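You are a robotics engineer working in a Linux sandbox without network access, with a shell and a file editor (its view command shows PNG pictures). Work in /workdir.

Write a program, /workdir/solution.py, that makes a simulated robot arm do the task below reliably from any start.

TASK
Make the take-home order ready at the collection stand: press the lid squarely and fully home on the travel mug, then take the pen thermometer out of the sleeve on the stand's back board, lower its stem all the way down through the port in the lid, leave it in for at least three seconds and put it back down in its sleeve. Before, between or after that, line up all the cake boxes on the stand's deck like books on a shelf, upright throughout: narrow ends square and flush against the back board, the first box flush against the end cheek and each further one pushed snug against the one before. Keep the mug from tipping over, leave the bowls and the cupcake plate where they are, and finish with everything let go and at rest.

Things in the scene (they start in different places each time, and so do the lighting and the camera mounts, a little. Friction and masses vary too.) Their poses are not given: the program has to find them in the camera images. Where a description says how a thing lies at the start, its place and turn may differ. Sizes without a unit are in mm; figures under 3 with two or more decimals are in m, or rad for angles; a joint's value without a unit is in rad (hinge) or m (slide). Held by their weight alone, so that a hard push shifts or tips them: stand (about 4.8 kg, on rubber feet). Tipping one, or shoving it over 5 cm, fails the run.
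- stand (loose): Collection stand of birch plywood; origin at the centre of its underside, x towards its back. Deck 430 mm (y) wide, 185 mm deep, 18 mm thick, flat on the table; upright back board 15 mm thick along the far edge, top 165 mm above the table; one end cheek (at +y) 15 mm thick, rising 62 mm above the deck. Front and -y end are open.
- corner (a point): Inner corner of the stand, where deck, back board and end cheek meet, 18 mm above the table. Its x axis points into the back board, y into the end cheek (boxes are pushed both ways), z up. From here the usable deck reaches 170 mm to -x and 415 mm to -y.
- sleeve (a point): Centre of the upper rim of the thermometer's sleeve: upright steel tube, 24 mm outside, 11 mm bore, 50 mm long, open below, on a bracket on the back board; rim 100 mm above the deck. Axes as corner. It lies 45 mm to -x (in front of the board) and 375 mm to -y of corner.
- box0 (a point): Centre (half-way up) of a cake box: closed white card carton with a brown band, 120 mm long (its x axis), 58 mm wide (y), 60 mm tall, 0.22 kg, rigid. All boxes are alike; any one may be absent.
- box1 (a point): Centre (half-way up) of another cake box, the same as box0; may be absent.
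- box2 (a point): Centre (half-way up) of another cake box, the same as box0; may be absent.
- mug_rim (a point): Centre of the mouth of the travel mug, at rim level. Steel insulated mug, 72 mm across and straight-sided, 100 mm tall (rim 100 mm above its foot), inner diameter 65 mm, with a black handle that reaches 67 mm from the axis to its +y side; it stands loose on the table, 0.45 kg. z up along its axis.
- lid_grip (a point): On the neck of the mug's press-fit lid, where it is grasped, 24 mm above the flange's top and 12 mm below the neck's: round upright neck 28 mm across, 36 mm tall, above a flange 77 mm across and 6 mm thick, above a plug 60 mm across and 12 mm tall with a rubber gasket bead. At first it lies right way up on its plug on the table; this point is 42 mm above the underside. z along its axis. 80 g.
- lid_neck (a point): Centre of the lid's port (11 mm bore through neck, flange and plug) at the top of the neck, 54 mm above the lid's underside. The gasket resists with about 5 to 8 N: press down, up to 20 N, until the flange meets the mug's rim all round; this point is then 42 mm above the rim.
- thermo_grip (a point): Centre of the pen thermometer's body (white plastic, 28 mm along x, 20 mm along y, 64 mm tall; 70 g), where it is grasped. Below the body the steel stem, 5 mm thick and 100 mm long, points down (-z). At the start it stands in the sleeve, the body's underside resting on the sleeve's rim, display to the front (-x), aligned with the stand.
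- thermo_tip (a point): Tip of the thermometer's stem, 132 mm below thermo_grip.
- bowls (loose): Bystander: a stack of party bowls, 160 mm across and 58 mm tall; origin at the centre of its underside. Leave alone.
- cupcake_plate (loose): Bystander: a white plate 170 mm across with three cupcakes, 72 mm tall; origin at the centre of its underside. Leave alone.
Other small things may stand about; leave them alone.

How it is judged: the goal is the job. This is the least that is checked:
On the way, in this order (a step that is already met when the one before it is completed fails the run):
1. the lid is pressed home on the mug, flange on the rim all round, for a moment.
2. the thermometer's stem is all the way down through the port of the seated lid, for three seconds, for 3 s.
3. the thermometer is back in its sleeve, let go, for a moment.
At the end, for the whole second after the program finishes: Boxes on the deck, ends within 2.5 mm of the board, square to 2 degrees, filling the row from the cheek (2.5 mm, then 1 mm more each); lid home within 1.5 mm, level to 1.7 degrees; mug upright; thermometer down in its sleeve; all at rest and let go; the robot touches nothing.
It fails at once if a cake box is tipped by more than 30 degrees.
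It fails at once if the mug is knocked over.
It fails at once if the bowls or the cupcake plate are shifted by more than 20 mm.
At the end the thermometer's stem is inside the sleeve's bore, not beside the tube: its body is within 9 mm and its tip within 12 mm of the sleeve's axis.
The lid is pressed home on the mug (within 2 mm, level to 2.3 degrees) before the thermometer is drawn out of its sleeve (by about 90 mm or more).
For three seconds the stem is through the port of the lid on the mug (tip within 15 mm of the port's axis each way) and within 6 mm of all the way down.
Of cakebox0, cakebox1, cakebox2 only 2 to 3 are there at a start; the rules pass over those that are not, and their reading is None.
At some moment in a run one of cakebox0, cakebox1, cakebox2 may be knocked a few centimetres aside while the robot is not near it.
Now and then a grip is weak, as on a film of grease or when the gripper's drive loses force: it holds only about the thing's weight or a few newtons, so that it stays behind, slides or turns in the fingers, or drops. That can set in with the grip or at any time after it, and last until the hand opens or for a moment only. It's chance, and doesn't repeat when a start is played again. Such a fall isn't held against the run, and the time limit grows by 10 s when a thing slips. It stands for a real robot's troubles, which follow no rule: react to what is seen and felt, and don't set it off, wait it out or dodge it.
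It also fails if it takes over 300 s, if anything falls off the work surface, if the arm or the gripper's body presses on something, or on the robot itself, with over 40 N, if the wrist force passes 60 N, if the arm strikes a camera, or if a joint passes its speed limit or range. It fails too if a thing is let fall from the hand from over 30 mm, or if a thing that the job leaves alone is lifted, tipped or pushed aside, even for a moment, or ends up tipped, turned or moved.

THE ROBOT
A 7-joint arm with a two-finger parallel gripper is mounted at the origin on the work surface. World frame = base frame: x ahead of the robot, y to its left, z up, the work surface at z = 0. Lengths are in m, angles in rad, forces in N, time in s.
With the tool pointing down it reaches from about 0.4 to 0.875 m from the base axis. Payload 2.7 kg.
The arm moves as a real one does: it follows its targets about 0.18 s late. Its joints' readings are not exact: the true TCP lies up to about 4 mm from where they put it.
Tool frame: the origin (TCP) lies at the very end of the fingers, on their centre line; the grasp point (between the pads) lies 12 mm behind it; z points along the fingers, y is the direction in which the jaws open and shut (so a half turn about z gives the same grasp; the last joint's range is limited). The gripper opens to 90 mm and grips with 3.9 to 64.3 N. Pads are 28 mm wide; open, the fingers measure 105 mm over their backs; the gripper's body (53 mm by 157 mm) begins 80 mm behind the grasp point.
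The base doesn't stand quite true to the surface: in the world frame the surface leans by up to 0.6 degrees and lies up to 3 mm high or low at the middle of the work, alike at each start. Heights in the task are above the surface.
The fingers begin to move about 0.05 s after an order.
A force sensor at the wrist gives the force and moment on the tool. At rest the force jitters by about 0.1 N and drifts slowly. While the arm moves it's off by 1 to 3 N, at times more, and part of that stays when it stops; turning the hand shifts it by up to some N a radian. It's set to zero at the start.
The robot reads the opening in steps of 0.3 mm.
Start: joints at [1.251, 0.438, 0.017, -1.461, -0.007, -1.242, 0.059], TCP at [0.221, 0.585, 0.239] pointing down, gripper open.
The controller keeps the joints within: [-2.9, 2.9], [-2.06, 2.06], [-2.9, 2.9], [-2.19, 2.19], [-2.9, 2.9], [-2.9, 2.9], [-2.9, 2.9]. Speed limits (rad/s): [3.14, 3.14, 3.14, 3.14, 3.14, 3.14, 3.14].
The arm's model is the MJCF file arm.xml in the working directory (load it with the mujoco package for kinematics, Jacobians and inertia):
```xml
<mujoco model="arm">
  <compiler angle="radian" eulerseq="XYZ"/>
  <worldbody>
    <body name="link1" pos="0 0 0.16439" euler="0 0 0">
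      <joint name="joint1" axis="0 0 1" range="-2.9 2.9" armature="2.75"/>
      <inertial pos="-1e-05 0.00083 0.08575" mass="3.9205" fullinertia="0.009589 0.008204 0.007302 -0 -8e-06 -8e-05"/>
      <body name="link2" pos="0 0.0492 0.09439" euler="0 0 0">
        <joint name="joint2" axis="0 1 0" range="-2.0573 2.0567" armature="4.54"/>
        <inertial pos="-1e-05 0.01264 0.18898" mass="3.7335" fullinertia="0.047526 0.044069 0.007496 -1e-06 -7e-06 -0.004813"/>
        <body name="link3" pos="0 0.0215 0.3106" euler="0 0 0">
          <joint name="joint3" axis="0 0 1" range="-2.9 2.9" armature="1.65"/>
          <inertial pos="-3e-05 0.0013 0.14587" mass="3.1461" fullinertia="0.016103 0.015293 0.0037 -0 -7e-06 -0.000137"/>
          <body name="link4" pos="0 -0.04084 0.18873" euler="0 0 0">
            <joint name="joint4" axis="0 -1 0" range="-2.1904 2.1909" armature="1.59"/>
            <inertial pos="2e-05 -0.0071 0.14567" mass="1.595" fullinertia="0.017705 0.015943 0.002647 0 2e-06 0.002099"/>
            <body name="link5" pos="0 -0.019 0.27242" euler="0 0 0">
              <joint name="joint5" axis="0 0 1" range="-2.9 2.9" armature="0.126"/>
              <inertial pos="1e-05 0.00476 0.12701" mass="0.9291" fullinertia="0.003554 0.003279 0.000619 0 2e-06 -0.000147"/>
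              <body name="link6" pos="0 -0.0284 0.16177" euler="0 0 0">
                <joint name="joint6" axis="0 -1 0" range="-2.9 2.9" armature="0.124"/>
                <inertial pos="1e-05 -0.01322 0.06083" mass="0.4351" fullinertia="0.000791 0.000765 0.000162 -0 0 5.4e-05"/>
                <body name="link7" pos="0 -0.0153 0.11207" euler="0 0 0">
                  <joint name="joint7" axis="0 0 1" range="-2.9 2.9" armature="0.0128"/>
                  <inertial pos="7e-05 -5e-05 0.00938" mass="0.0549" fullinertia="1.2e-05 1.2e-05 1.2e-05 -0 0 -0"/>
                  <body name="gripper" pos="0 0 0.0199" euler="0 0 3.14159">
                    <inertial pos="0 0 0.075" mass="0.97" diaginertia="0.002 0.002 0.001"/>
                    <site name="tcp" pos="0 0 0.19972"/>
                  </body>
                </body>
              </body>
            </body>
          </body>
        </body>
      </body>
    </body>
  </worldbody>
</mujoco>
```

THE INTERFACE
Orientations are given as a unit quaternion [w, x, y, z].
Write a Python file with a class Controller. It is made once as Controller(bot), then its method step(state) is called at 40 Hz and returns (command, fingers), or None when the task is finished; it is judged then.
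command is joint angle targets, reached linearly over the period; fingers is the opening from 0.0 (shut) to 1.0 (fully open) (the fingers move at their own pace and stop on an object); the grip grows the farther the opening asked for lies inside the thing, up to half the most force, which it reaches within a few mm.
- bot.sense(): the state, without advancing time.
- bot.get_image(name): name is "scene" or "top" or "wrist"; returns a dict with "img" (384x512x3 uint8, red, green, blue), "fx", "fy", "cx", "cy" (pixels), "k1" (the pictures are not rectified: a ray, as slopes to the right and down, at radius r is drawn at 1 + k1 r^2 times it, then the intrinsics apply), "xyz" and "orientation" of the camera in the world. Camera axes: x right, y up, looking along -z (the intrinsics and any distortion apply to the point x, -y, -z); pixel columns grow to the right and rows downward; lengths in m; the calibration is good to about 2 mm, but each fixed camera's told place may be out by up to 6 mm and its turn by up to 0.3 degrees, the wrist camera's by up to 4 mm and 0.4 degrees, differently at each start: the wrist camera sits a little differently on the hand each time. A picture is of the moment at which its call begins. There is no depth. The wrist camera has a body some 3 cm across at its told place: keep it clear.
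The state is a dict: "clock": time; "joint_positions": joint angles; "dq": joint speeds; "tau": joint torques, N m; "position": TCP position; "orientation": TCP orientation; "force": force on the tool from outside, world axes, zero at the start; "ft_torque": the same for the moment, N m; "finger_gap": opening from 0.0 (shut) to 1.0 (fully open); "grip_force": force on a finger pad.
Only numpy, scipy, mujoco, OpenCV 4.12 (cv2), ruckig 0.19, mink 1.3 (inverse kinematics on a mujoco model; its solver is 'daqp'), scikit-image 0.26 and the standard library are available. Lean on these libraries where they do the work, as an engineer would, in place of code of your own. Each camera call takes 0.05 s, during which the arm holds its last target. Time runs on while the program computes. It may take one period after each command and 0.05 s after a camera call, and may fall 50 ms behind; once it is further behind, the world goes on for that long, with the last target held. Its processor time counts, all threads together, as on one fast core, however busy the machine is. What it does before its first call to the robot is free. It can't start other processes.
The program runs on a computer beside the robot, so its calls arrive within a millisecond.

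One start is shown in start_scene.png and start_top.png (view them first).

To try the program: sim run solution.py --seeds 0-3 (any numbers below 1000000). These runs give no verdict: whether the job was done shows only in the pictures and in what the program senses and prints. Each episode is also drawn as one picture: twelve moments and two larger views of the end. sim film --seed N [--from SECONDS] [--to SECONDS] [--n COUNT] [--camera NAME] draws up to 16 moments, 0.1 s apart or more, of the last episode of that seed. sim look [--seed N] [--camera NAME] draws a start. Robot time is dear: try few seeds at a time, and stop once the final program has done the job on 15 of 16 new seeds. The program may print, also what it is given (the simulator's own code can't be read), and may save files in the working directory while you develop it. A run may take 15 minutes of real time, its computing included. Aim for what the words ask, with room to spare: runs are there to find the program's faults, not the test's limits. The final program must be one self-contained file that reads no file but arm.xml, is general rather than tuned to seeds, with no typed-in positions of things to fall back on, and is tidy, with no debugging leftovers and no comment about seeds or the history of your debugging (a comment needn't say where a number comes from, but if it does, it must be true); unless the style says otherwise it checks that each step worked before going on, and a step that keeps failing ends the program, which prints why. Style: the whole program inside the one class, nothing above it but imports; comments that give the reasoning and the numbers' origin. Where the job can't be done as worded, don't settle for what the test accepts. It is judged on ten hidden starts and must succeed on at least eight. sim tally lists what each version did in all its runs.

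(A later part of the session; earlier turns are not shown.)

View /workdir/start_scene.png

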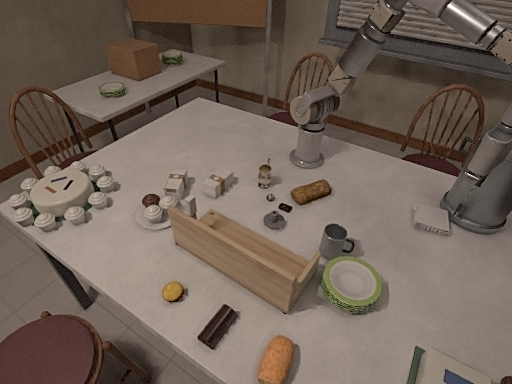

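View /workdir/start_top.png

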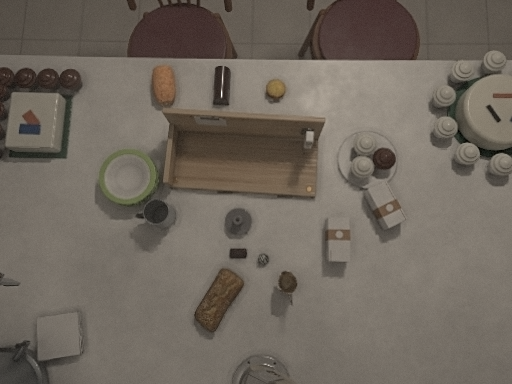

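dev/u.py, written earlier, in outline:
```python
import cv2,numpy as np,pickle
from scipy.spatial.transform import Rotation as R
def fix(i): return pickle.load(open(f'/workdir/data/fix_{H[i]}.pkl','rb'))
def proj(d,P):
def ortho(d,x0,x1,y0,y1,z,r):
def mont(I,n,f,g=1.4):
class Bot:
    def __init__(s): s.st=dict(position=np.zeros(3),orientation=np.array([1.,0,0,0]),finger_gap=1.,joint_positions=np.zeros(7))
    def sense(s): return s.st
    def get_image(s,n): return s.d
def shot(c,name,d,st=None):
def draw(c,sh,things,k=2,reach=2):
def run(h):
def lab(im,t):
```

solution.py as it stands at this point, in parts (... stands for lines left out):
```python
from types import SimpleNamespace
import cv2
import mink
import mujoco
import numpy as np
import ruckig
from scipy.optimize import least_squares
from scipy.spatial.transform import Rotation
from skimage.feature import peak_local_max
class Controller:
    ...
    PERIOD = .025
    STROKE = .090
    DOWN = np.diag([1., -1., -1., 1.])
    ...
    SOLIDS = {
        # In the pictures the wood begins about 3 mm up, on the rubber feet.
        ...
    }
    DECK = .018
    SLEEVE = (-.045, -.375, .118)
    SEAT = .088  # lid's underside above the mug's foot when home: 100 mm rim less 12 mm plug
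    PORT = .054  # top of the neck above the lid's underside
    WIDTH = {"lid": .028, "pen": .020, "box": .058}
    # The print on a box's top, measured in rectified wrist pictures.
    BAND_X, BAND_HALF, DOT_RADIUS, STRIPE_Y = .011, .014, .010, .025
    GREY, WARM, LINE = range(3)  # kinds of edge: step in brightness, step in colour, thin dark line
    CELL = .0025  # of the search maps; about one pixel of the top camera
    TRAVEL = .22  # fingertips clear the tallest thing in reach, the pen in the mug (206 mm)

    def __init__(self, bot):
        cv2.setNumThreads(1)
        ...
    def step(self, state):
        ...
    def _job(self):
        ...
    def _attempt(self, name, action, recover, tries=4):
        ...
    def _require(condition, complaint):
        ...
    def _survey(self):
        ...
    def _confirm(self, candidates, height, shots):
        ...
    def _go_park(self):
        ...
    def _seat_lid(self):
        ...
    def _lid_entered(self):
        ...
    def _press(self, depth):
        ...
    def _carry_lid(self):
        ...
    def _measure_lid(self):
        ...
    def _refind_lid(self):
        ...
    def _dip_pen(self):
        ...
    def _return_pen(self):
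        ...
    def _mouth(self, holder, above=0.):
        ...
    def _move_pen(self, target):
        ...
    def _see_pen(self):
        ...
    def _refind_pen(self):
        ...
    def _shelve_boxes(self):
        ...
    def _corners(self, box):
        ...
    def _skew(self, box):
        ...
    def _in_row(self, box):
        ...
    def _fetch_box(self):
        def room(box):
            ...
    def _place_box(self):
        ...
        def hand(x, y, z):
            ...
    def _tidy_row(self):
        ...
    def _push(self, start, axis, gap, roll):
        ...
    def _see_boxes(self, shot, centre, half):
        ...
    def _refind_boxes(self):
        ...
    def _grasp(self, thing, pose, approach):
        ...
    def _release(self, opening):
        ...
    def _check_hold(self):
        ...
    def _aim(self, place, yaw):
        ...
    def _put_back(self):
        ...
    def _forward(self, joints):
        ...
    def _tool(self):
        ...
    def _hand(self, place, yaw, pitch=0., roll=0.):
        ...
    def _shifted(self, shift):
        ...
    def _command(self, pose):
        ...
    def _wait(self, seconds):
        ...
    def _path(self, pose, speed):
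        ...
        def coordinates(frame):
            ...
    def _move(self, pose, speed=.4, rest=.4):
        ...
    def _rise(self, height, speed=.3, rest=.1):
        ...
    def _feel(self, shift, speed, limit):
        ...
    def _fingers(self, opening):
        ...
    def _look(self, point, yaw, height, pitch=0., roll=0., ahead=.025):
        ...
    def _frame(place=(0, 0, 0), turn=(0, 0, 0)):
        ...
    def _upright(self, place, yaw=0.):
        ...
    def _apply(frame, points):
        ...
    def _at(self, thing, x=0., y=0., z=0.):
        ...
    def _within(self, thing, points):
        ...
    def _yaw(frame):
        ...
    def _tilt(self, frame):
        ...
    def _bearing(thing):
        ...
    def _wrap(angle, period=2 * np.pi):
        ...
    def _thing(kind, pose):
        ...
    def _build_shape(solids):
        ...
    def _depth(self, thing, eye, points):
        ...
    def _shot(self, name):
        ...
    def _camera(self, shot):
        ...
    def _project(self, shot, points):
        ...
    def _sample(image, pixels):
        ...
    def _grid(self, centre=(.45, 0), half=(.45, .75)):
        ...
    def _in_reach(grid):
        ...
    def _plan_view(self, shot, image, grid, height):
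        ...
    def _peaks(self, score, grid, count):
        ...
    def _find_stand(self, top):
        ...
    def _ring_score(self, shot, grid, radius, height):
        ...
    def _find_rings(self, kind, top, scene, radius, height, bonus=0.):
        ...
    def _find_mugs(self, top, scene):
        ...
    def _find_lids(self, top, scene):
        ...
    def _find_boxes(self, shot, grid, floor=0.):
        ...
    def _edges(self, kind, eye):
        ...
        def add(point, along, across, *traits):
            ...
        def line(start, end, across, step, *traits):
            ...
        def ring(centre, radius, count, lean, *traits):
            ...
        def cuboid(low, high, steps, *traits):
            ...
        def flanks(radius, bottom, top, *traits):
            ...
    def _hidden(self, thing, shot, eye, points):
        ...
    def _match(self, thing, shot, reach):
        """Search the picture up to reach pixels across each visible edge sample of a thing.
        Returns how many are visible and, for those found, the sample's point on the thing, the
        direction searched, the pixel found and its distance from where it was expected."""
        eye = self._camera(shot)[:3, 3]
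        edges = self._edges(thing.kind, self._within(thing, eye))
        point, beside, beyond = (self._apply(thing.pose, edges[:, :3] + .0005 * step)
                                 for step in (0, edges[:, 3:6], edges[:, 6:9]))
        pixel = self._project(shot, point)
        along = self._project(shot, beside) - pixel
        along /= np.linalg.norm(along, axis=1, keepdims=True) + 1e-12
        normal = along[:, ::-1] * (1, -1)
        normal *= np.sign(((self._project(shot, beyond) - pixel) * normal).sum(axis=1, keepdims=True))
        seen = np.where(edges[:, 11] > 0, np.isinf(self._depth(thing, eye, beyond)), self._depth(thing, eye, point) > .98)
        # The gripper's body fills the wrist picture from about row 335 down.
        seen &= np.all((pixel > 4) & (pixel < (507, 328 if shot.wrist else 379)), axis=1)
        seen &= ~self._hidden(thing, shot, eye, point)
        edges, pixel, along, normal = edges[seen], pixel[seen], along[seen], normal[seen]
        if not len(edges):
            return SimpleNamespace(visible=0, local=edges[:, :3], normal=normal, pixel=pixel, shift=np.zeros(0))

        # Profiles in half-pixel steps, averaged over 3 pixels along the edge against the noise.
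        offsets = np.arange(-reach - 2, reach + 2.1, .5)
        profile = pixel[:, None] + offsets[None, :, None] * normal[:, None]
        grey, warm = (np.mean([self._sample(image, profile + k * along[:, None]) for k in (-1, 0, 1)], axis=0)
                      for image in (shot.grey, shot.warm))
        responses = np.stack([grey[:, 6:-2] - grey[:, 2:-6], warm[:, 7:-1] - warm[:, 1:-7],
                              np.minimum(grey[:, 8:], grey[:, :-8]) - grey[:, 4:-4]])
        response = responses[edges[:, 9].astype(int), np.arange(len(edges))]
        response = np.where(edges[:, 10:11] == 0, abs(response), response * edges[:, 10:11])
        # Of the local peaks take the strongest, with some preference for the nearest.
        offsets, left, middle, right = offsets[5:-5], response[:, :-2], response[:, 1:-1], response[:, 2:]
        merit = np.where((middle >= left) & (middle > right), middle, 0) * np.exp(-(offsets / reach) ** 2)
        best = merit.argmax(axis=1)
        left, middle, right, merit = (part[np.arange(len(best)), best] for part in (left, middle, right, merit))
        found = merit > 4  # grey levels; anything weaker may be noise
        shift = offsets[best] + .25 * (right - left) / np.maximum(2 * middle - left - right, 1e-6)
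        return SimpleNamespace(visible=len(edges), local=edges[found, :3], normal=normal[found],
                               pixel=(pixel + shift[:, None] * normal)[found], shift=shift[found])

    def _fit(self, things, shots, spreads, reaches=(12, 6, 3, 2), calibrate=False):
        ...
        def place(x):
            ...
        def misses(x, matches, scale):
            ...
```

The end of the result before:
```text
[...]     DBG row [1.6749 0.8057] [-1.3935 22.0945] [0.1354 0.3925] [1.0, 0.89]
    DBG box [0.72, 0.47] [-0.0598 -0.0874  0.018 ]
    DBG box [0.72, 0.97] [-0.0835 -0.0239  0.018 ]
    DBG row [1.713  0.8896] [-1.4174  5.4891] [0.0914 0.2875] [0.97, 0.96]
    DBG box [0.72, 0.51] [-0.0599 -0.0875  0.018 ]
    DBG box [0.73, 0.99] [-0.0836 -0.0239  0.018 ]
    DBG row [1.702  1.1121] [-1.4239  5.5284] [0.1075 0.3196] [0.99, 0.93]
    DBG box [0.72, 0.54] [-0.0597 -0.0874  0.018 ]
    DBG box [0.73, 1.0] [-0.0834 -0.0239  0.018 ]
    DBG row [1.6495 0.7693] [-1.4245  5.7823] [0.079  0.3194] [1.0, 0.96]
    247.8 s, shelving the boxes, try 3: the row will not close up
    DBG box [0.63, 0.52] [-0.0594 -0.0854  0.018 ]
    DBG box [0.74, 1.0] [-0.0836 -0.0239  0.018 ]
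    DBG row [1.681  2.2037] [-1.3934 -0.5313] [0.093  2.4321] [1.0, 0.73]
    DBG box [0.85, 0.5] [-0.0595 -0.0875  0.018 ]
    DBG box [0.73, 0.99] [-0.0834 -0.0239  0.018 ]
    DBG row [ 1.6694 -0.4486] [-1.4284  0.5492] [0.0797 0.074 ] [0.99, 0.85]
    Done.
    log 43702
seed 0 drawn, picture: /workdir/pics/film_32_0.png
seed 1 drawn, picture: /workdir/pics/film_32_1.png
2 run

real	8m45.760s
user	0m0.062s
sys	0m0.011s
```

```bash
cd /workdir; cat >> dev/u.py <<'E'
from types import SimpleNamespace as NS
def setup(s):
    import os,sys; os.chdir('/workdir'); sys.path.insert(0,'/workdir'); from solution import Controller
    c=Controller(Bot()); c.mount,c.offsets,c.hold,c.up=s[4:8]
    T={k:c._thing(k,p) for k,p in s[3]}
    c.things=[T[k] for k in ('stand','mug','lid') if k in T]; c.stand=T.get('stand'); c.T=T
    return c,shot(c,s[0],s[2],s[1])
def wire(c,sh,im,th,segs,k,col=(0,255,255)):
    for a,b in segs:
        p=c._project(sh,c._apply(th.pose,np.linspace(a,b,30)))
        for q in p: cv2.circle(im,tuple(np.round(((q+.5)*k-.5)*8).astype(int)),7,col,-1,cv2.LINE_AA,3)
E
cat > dev/t4.py <<'E'
from u import *
S,L=run(1)
for i,s in enumerate(S): print(i,s[0],round(s[1]['clock'],1),s[1]['position'],end=' | ')
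I=[]
for s in (S[-5],S[-1]):
  c,sh=setup(s); B=c._see_boxes(sh,c._at(c.stand,-.08,-.12),.17)
  im=draw(c,sh,[c.stand]+B,3)
  wire(c,sh,im,c.stand,[((-.17,0,.08),(0,0,.08)),((0,0,.018),(0,-.415,.018)),((0,0,.165),(0,-.415,.165)),((-.17,0,.018),(-.12,0,.018))],3)
  for b in B: wire(c,sh,im,b,[((-.06,y,.06),(.06,y,.06)) for y in (-.029,.029)]+[((x,-.029,.06),(x,.029,.06)) for x in (-.06,.06)],3,(255,0,255))
  I.append(np.vstack([im[:780,:1000],cv2.resize(sh.rgb,None,fx=3,fy=3,interpolation=cv2.INTER_CUBIC)[:780,:1000]]))
mont(I,2,'/workdir/m.png',1.3)
E
python dev/t4.py
```

View /workdir/m.png

```text
0 top 0.0 [0.2205 0.5844 0.2376] | 1 scene 0.1 [0.2205 0.5844 0.2376] | 2 wrist 2.2 [0.4091 0.358  0.2301] | 3 wrist 3.8 [0.4028 0.3764 0.2075] | 4 wrist 5.4 [0.5621 0.1427 0.2693] | 5 wrist 7.0 [ 0.5823 -0.1109  0.2502] | 6 wrist 9.3 [0.4036 0.1087 0.1847] | 7 wrist 11.2 [0.4597 0.1479 0.1741] | 8 wrist 13.2 [0.452  0.1177 0.1808] | 9 wrist 15.1 [0.4741 0.0938 0.1745] | 10 wrist 17.4 [0.4343 0.1086 0.0898] | 11 wrist 21.2 [0.433  0.1096 0.1452] | 12 wrist 22.8 [0.4278 0.3706 0.1458] | 13 wrist 33.4 [0.4274 0.3441 0.2083] | 14 wrist 35.4 [0.4034 0.3732 0.2096] | 15 wrist 38.1 [ 0.6358 -0.1622  0.2196] | 16 wrist 45.0 [0.4294 0.3142 0.2775] | 17 wrist 59.5 [ 0.651  -0.1067  0.2791] | 18 wrist 68.8 [ 0.6353 -0.1634  0.2191] | 19 wrist 70.8 [ 0.3644 -0.1916  0.2205] | 20 wrist 72.2 [ 0.4239 -0.1696  0.0817] | 21 wrist 76.0 [ 0.4221 -0.1692  0.1114] | 22 wrist 77.8 [0.5332 0.1688 0.1131] | 23 wrist 85.0 [0.5847 0.112  0.2239] | 24 wrist 100.2 [0.5843 0.1123 0.224 ] | 25 wrist 114.1 [0.5844 0.1117 0.2241] | 26 wrist 127.9 [0.5844 0.1118 0.2241] | 27 top 130.1 [0.2205 0.5859 0.2383] | 28 wrist 133.3 [0.5844 0.1118 0.2245] | 29 wrist 147.2 [0.5844 0.1118 0.2241] | 30 wrist 161.1 [0.5844 0.1118 0.2241] | 31 wrist 174.9 [0.5844 0.1118 0.2241] | 32 top 177.2 [0.2206 0.5859 0.2383] | 33 wrist 180.5 [0.5844 0.1119 0.2245] | 34 wrist 182.5 [ 0.2915 -0.2846  0.2287] | 35 wrist 183.9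 [ 0.3132 -0.3099  0.0815] | 36 wrist 187.6 [ 0.3124 -0.3077  0.1113] | 37 wrist 189.7 [0.539  0.1108 0.1159] | 38 wrist 197.2 [0.5849 0.1121 0.2239] | 39 wrist 212.8 [0.5843 0.1124 0.224 ] | 40 wrist 227.4 [0.5843 0.1125 0.224 ] | 41 wrist 247.8 [0.5842 0.1132 0.224 ] | 42 top 250.1 [0.2216 0.5856 0.2385] | 43 wrist 253.4 [0.5844 0.1118 0.2245] | 44 wrist 273.4 [0.5843 0.1128 0.224 ] | DBG box [np.float64(0.72), np.float64(0.51)] [-0.0599 -0.0875  0.018 ]
DBG box [np.float64(0.73), np.float64(0.99)] [-0.0836 -0.0239  0.018 ]
DBG box [np.float64(0.85), np.float64(0.5)] [-0.0595 -0.0875  0.018 ]
DBG box [np.float64(0.73), np.float64(0.99)] [-0.0834 -0.0239  0.018 ]
```

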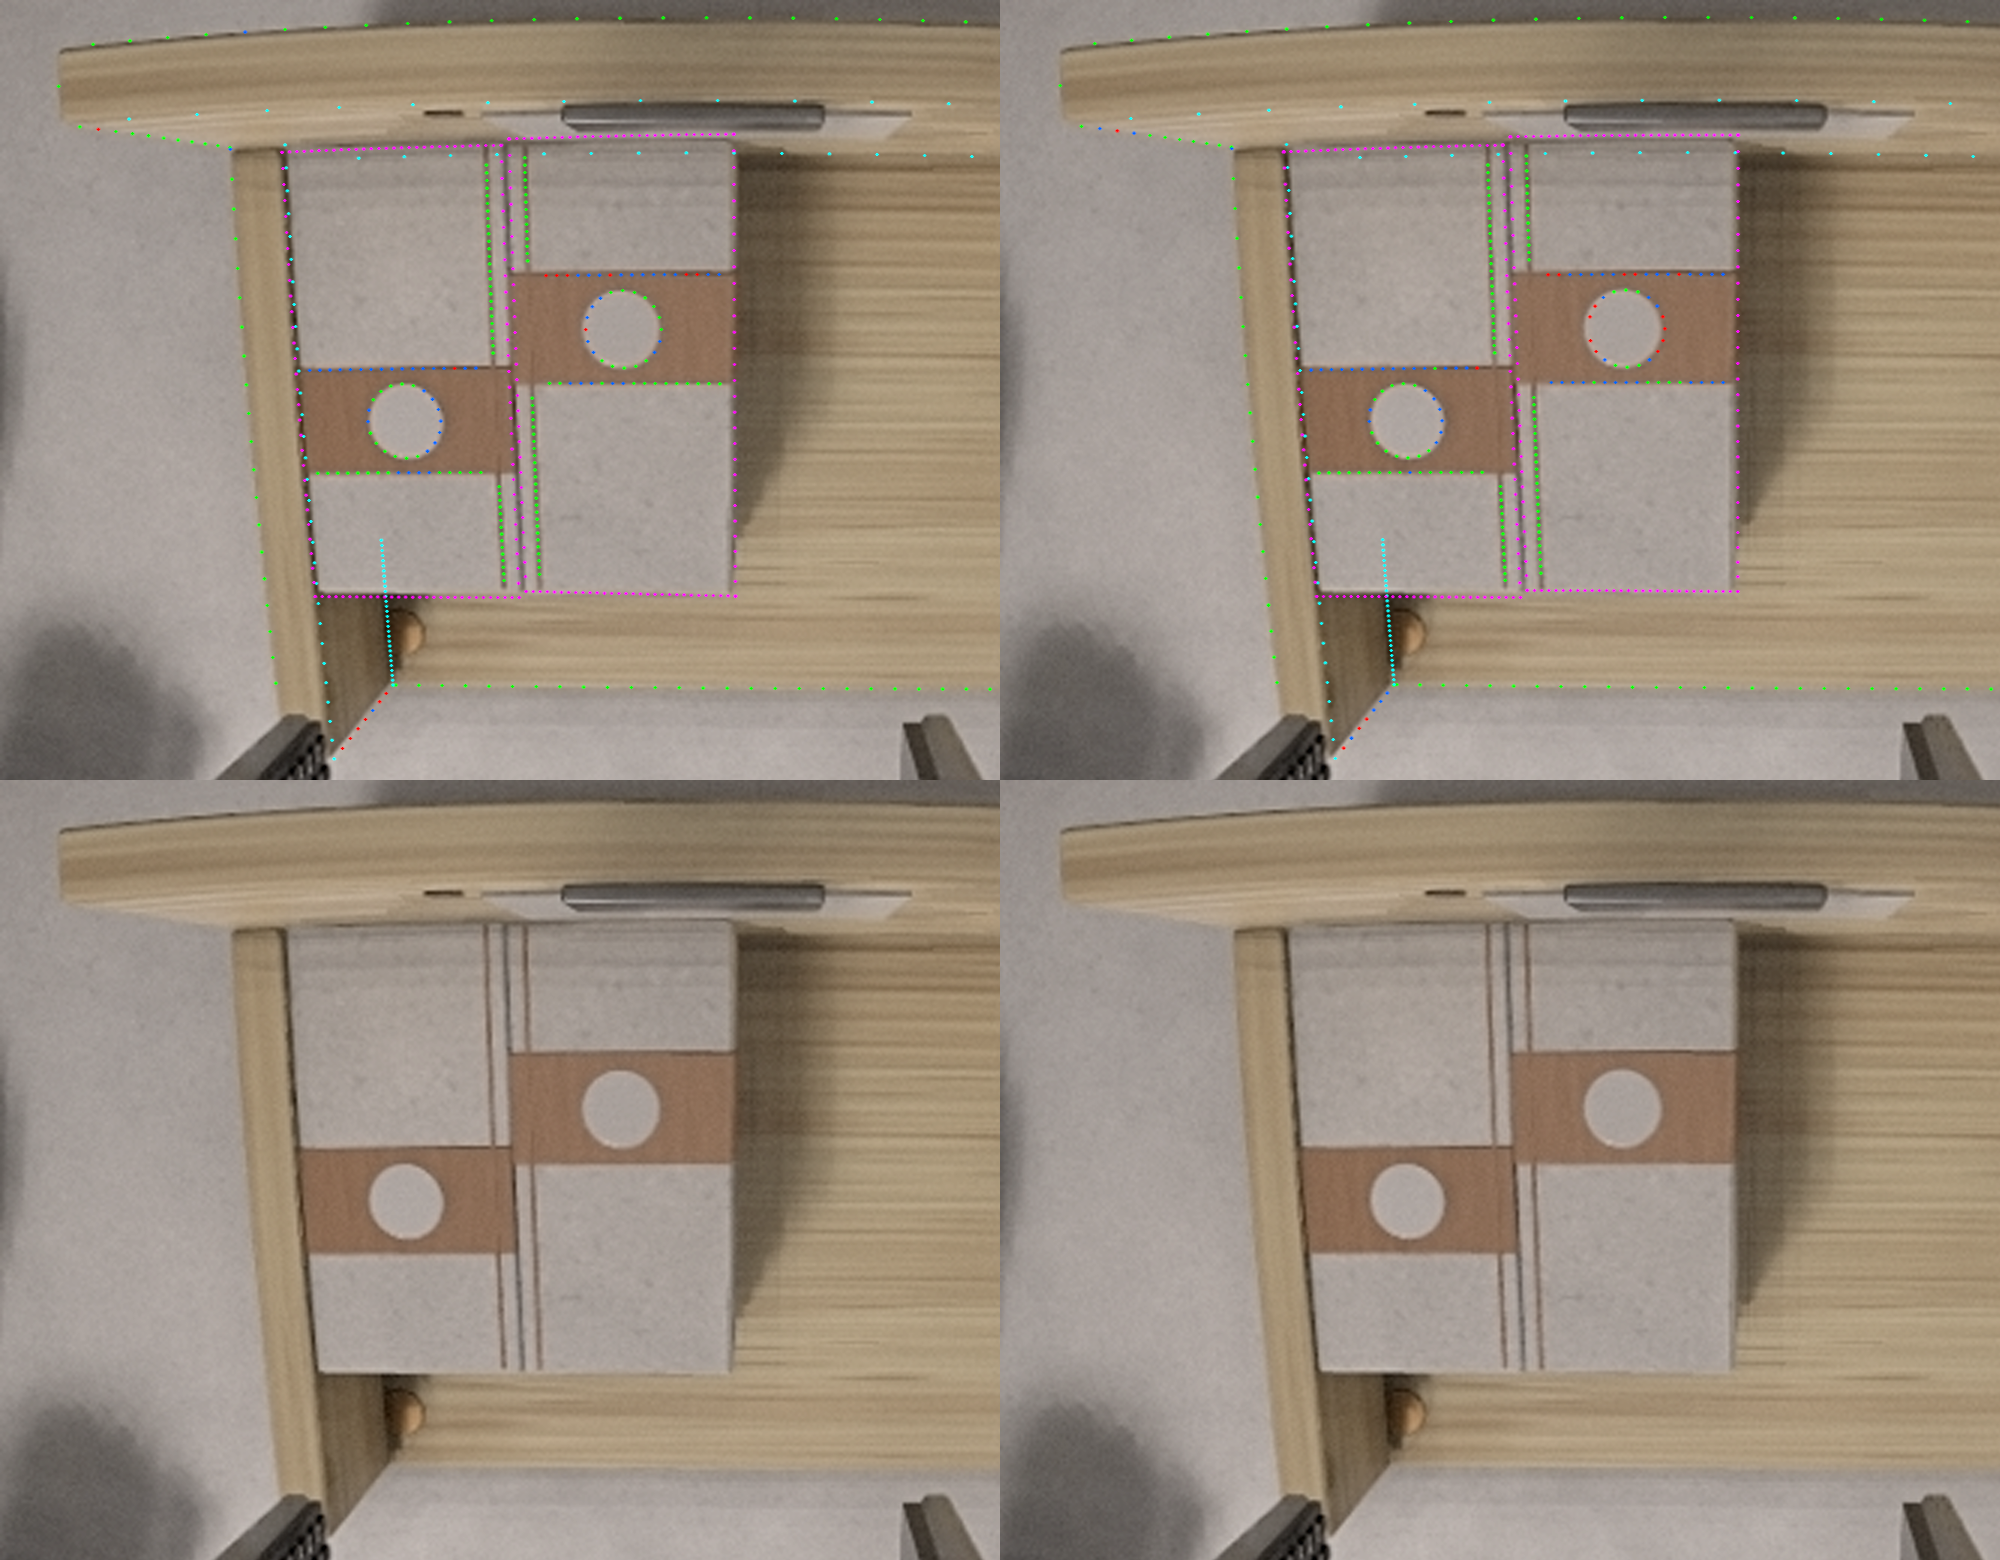

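```bash
cd /workdir; python - <<'E'
s=open('solution.py').read()
s=s.replace('''        seen &= ~self._hidden(thing, shot, eye, point)
''','''        seen &= ~self._hidden(thing, shot, eye, point)
        # The stripe is too like the seam between two boxes, 5 mm off, to be sought from afar.
        seen &= (edges[:, 9] != self.LINE) | (reach <= 3)
''')
s=s.replace(".011, .014, .010, .025",".012, .014, .010, .024")
open('solution.py','w').write(s)
E
cat > dev/t5.py <<'E'
from u import *
S,L=run(1)
for i in (19,20,23,24,34,35,38,39,44):
  c,sh=setup(S[i]); B=c._see_boxes(sh,S[i][1]['position'],.15)
  for b in B:
    m=c._match(b,sh,2); l=m.local; sc=np.linalg.norm(c._camera(sh)[:3,3]-c._at(b,z=.06))/416*1e3
    dot=np.hypot(l[:,0]-c.BAND_X,l[:,1])<.011; st=abs(l[:,1]-c.STRIPE_Y)<1e-6; band=~dot&~st
    sy=np.sign(m.normal[st]@[1,0]).mean()
    # dot centre offset in box y
    a=(l[dot,:2]-(c.BAND_X,0))/.01; k=np.linalg.lstsq(np.c_[a,np.ones(dot.sum())],m.shift[dot]*sc,rcond=None)[0]
    print(i,round(b.support,2),c._within(c.stand,c._at(b))*1e3,'dot dx dy dr',k.round(2),'band',(m.shift[band].mean()*sc).round(2),'stripe',(m.shift[st].mean()*sc).round(2),st.sum())
E
python dev/t5.py
```

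```text
DBG box [np.float64(0.59), np.float64(1.0)] [-0.2918 -0.3935  0.    ]
19 1.0 [-271.753  -380.2409   -0.    ] dot dx dy dr [ 0.02 -0.22  0.02] band 0.52 stripe 0.06 40
DBG box [np.float64(0.46), np.float64(0.82)] [-0.2921 -0.3931  0.    ]
20 0.82 [-271.9836 -380.0021   -0.    ] dot dx dy dr [-0.   -0.28  0.17] band 0.44 stripe 0.03 38
DBG box [np.float64(0.67), np.float64(1.0)] [-0.0876 -0.0429  0.018 ]
23 1.0 [-63.5367 -43.1994  18.    ] dot dx dy dr [ 0.07 -0.32  0.05] band 0.45 stripe 0.06 40
DBG box [np.float64(0.54), np.float64(0.98)] [-0.0846 -0.0281  0.018 ]
24 0.98 [-60.6099 -28.4349  18.    ] dot dx dy dr [-0.01 -0.35  0.07] band 0.49 stripe 0.05 40
DBG box [np.float64(0.51), np.float64(0.93)] [-0.3661 -0.5342 -0.    ]
34 0.93 [-383.8399 -517.9165    0.    ] dot dx dy dr [ 0.06 -0.04  0.05] band 0.66 stripe 0.02 40
DBG box [np.float64(0.39), np.float64(0.81)] [-0.3662 -0.5334 -0.    ]
35 0.81 [-383.8382 -517.1573    0.    ] dot dx dy dr [0.19 0.01 0.17] band 0.04 stripe -0.0 37
DBG box [np.float64(0.59), np.float64(1.0)] [-0.0846 -0.0281  0.018 ]
DBG box [np.float64(0.93), np.float64(0.61)] [-0.0608 -0.1053  0.018 ]
38 1.0 [-60.6125 -28.3941  18.    ] dot dx dy dr [ 0.06 -0.34  0.02] band 0.43 stripe 0.06 40
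38 0.93 [ -60.7879 -105.272    18.    ] dot dx dy dr [0.03 0.04 0.09] band 0.61 stripe -0.02 40
DBG box [np.float64(0.84), np.float64(0.48)] [-0.0607 -0.0865  0.018 ]
DBG box [np.float64(0.57), np.float64(0.97)] [-0.0847 -0.0281  0.018 ]
39 0.84 [-60.6522 -86.4592  18.    ] dot dx dy dr [0.07 0.08 0.09] band 0.66 stripe -0.0 40
39 0.97 [-60.6585 -28.3554  18.    ] dot dx dy dr [-0.   -0.35  0.07] band 0.49 stripe 0.06 40
DBG box [np.float64(0.95), np.float64(0.6)] [-0.0605 -0.0865  0.018 ]
DBG box [np.float64(0.56), np.float64(0.99)] [-0.0846 -0.0281  0.018 ]
44 0.95 [-60.5241 -86.5064  18.    ] dot dx dy dr [0.06 0.09 0.11] band 0.59 stripe -0.02 40
44 0.99 [-60.6426 -28.3902  18.    ] dot dx dy dr [-0.   -0.31  0.03] band 0.49 stripe 0.06 40
```

```bash
cd /workdir; sed -i 's/\.012, \.014, \.010, \.024/.012, .0145, .010, .0241/' solution.py; cat > dev/t6.py <<'E'
from u import *
S,L=run(1); I=[]
for i in (35,36,37,21,22):
  c,sh=setup(S[i]); 
  if i==35: B=c._see_boxes(sh,S[i][1]['position'],.15); b0=B[0]
  else:
    c.state=S[i][1]; c.held=c.T['box']
    if i==36: c.hold=np.linalg.inv(c._frame((0,0,-.09))@c._tool())@b0.pose; c.hold[1,3]=0; h=c.hold
    if i==37: c.hold=h
    print(c.hold[:3,3]); c._check_hold(); B=[c.held]; print(c.hold[:3,3])
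  I.append(draw(c,sh,B,1))
mont(I,3,'/workdir/m.png',1.3)
plot(L,180,198,[[3,6],[7,8],[9],[10,12],[16]],'/workdir/m2.png')
E
python dev/t6.py
```

View /workdir/m.png

```text
DBG box [np.float64(0.59), np.float64(1.0)] [-0.3658 -0.5338 -0.    ]
[0.0008 0.     0.0258]
DBG hold box [(np.float64(0.9), array([-1.0066, -0.0209,  0.    ]), np.float64(0.0)), (np.float64(0.9), array([-1.7963, -0.0864,  0.4154]), np.float64(0.9))] 32.13079869747162
[-0.0002  0.      0.0258]
[0.0008 0.     0.0258]
DBG hold box [(np.float64(0.9), array([-1.0127, -0.0687,  0.    ]), np.float64(0.2)), (np.float64(0.9), array([-1.9189, -0.1495,  0.2762]), np.float64(0.8))] 32.13044285774231
[-0.0002  0.0001  0.0258]
[0.0004 0.     0.0262]
DBG hold box [(np.float64(1.0), array([-1.4207, -0.0387,  0.    ]), np.float64(0.2)), (np.float64(1.0), array([ 0.3656, -0.0302,  1.5773]), np.float64(2.6))] 32.11415469646454
[ 0.0018 -0.      0.0262]
[ 0.0014 -0.0008  0.0262]
DBG hold box [(np.float64(0.96), array([-0.432 ,  0.7981,  0.    ]), np.float64(0.1)), (np.float64(1.0), array([0.9438, 0.6138, 1.243 ]), np.float64(1.9))] 32.114739418029785
[0.0018 0.     0.0262]
```

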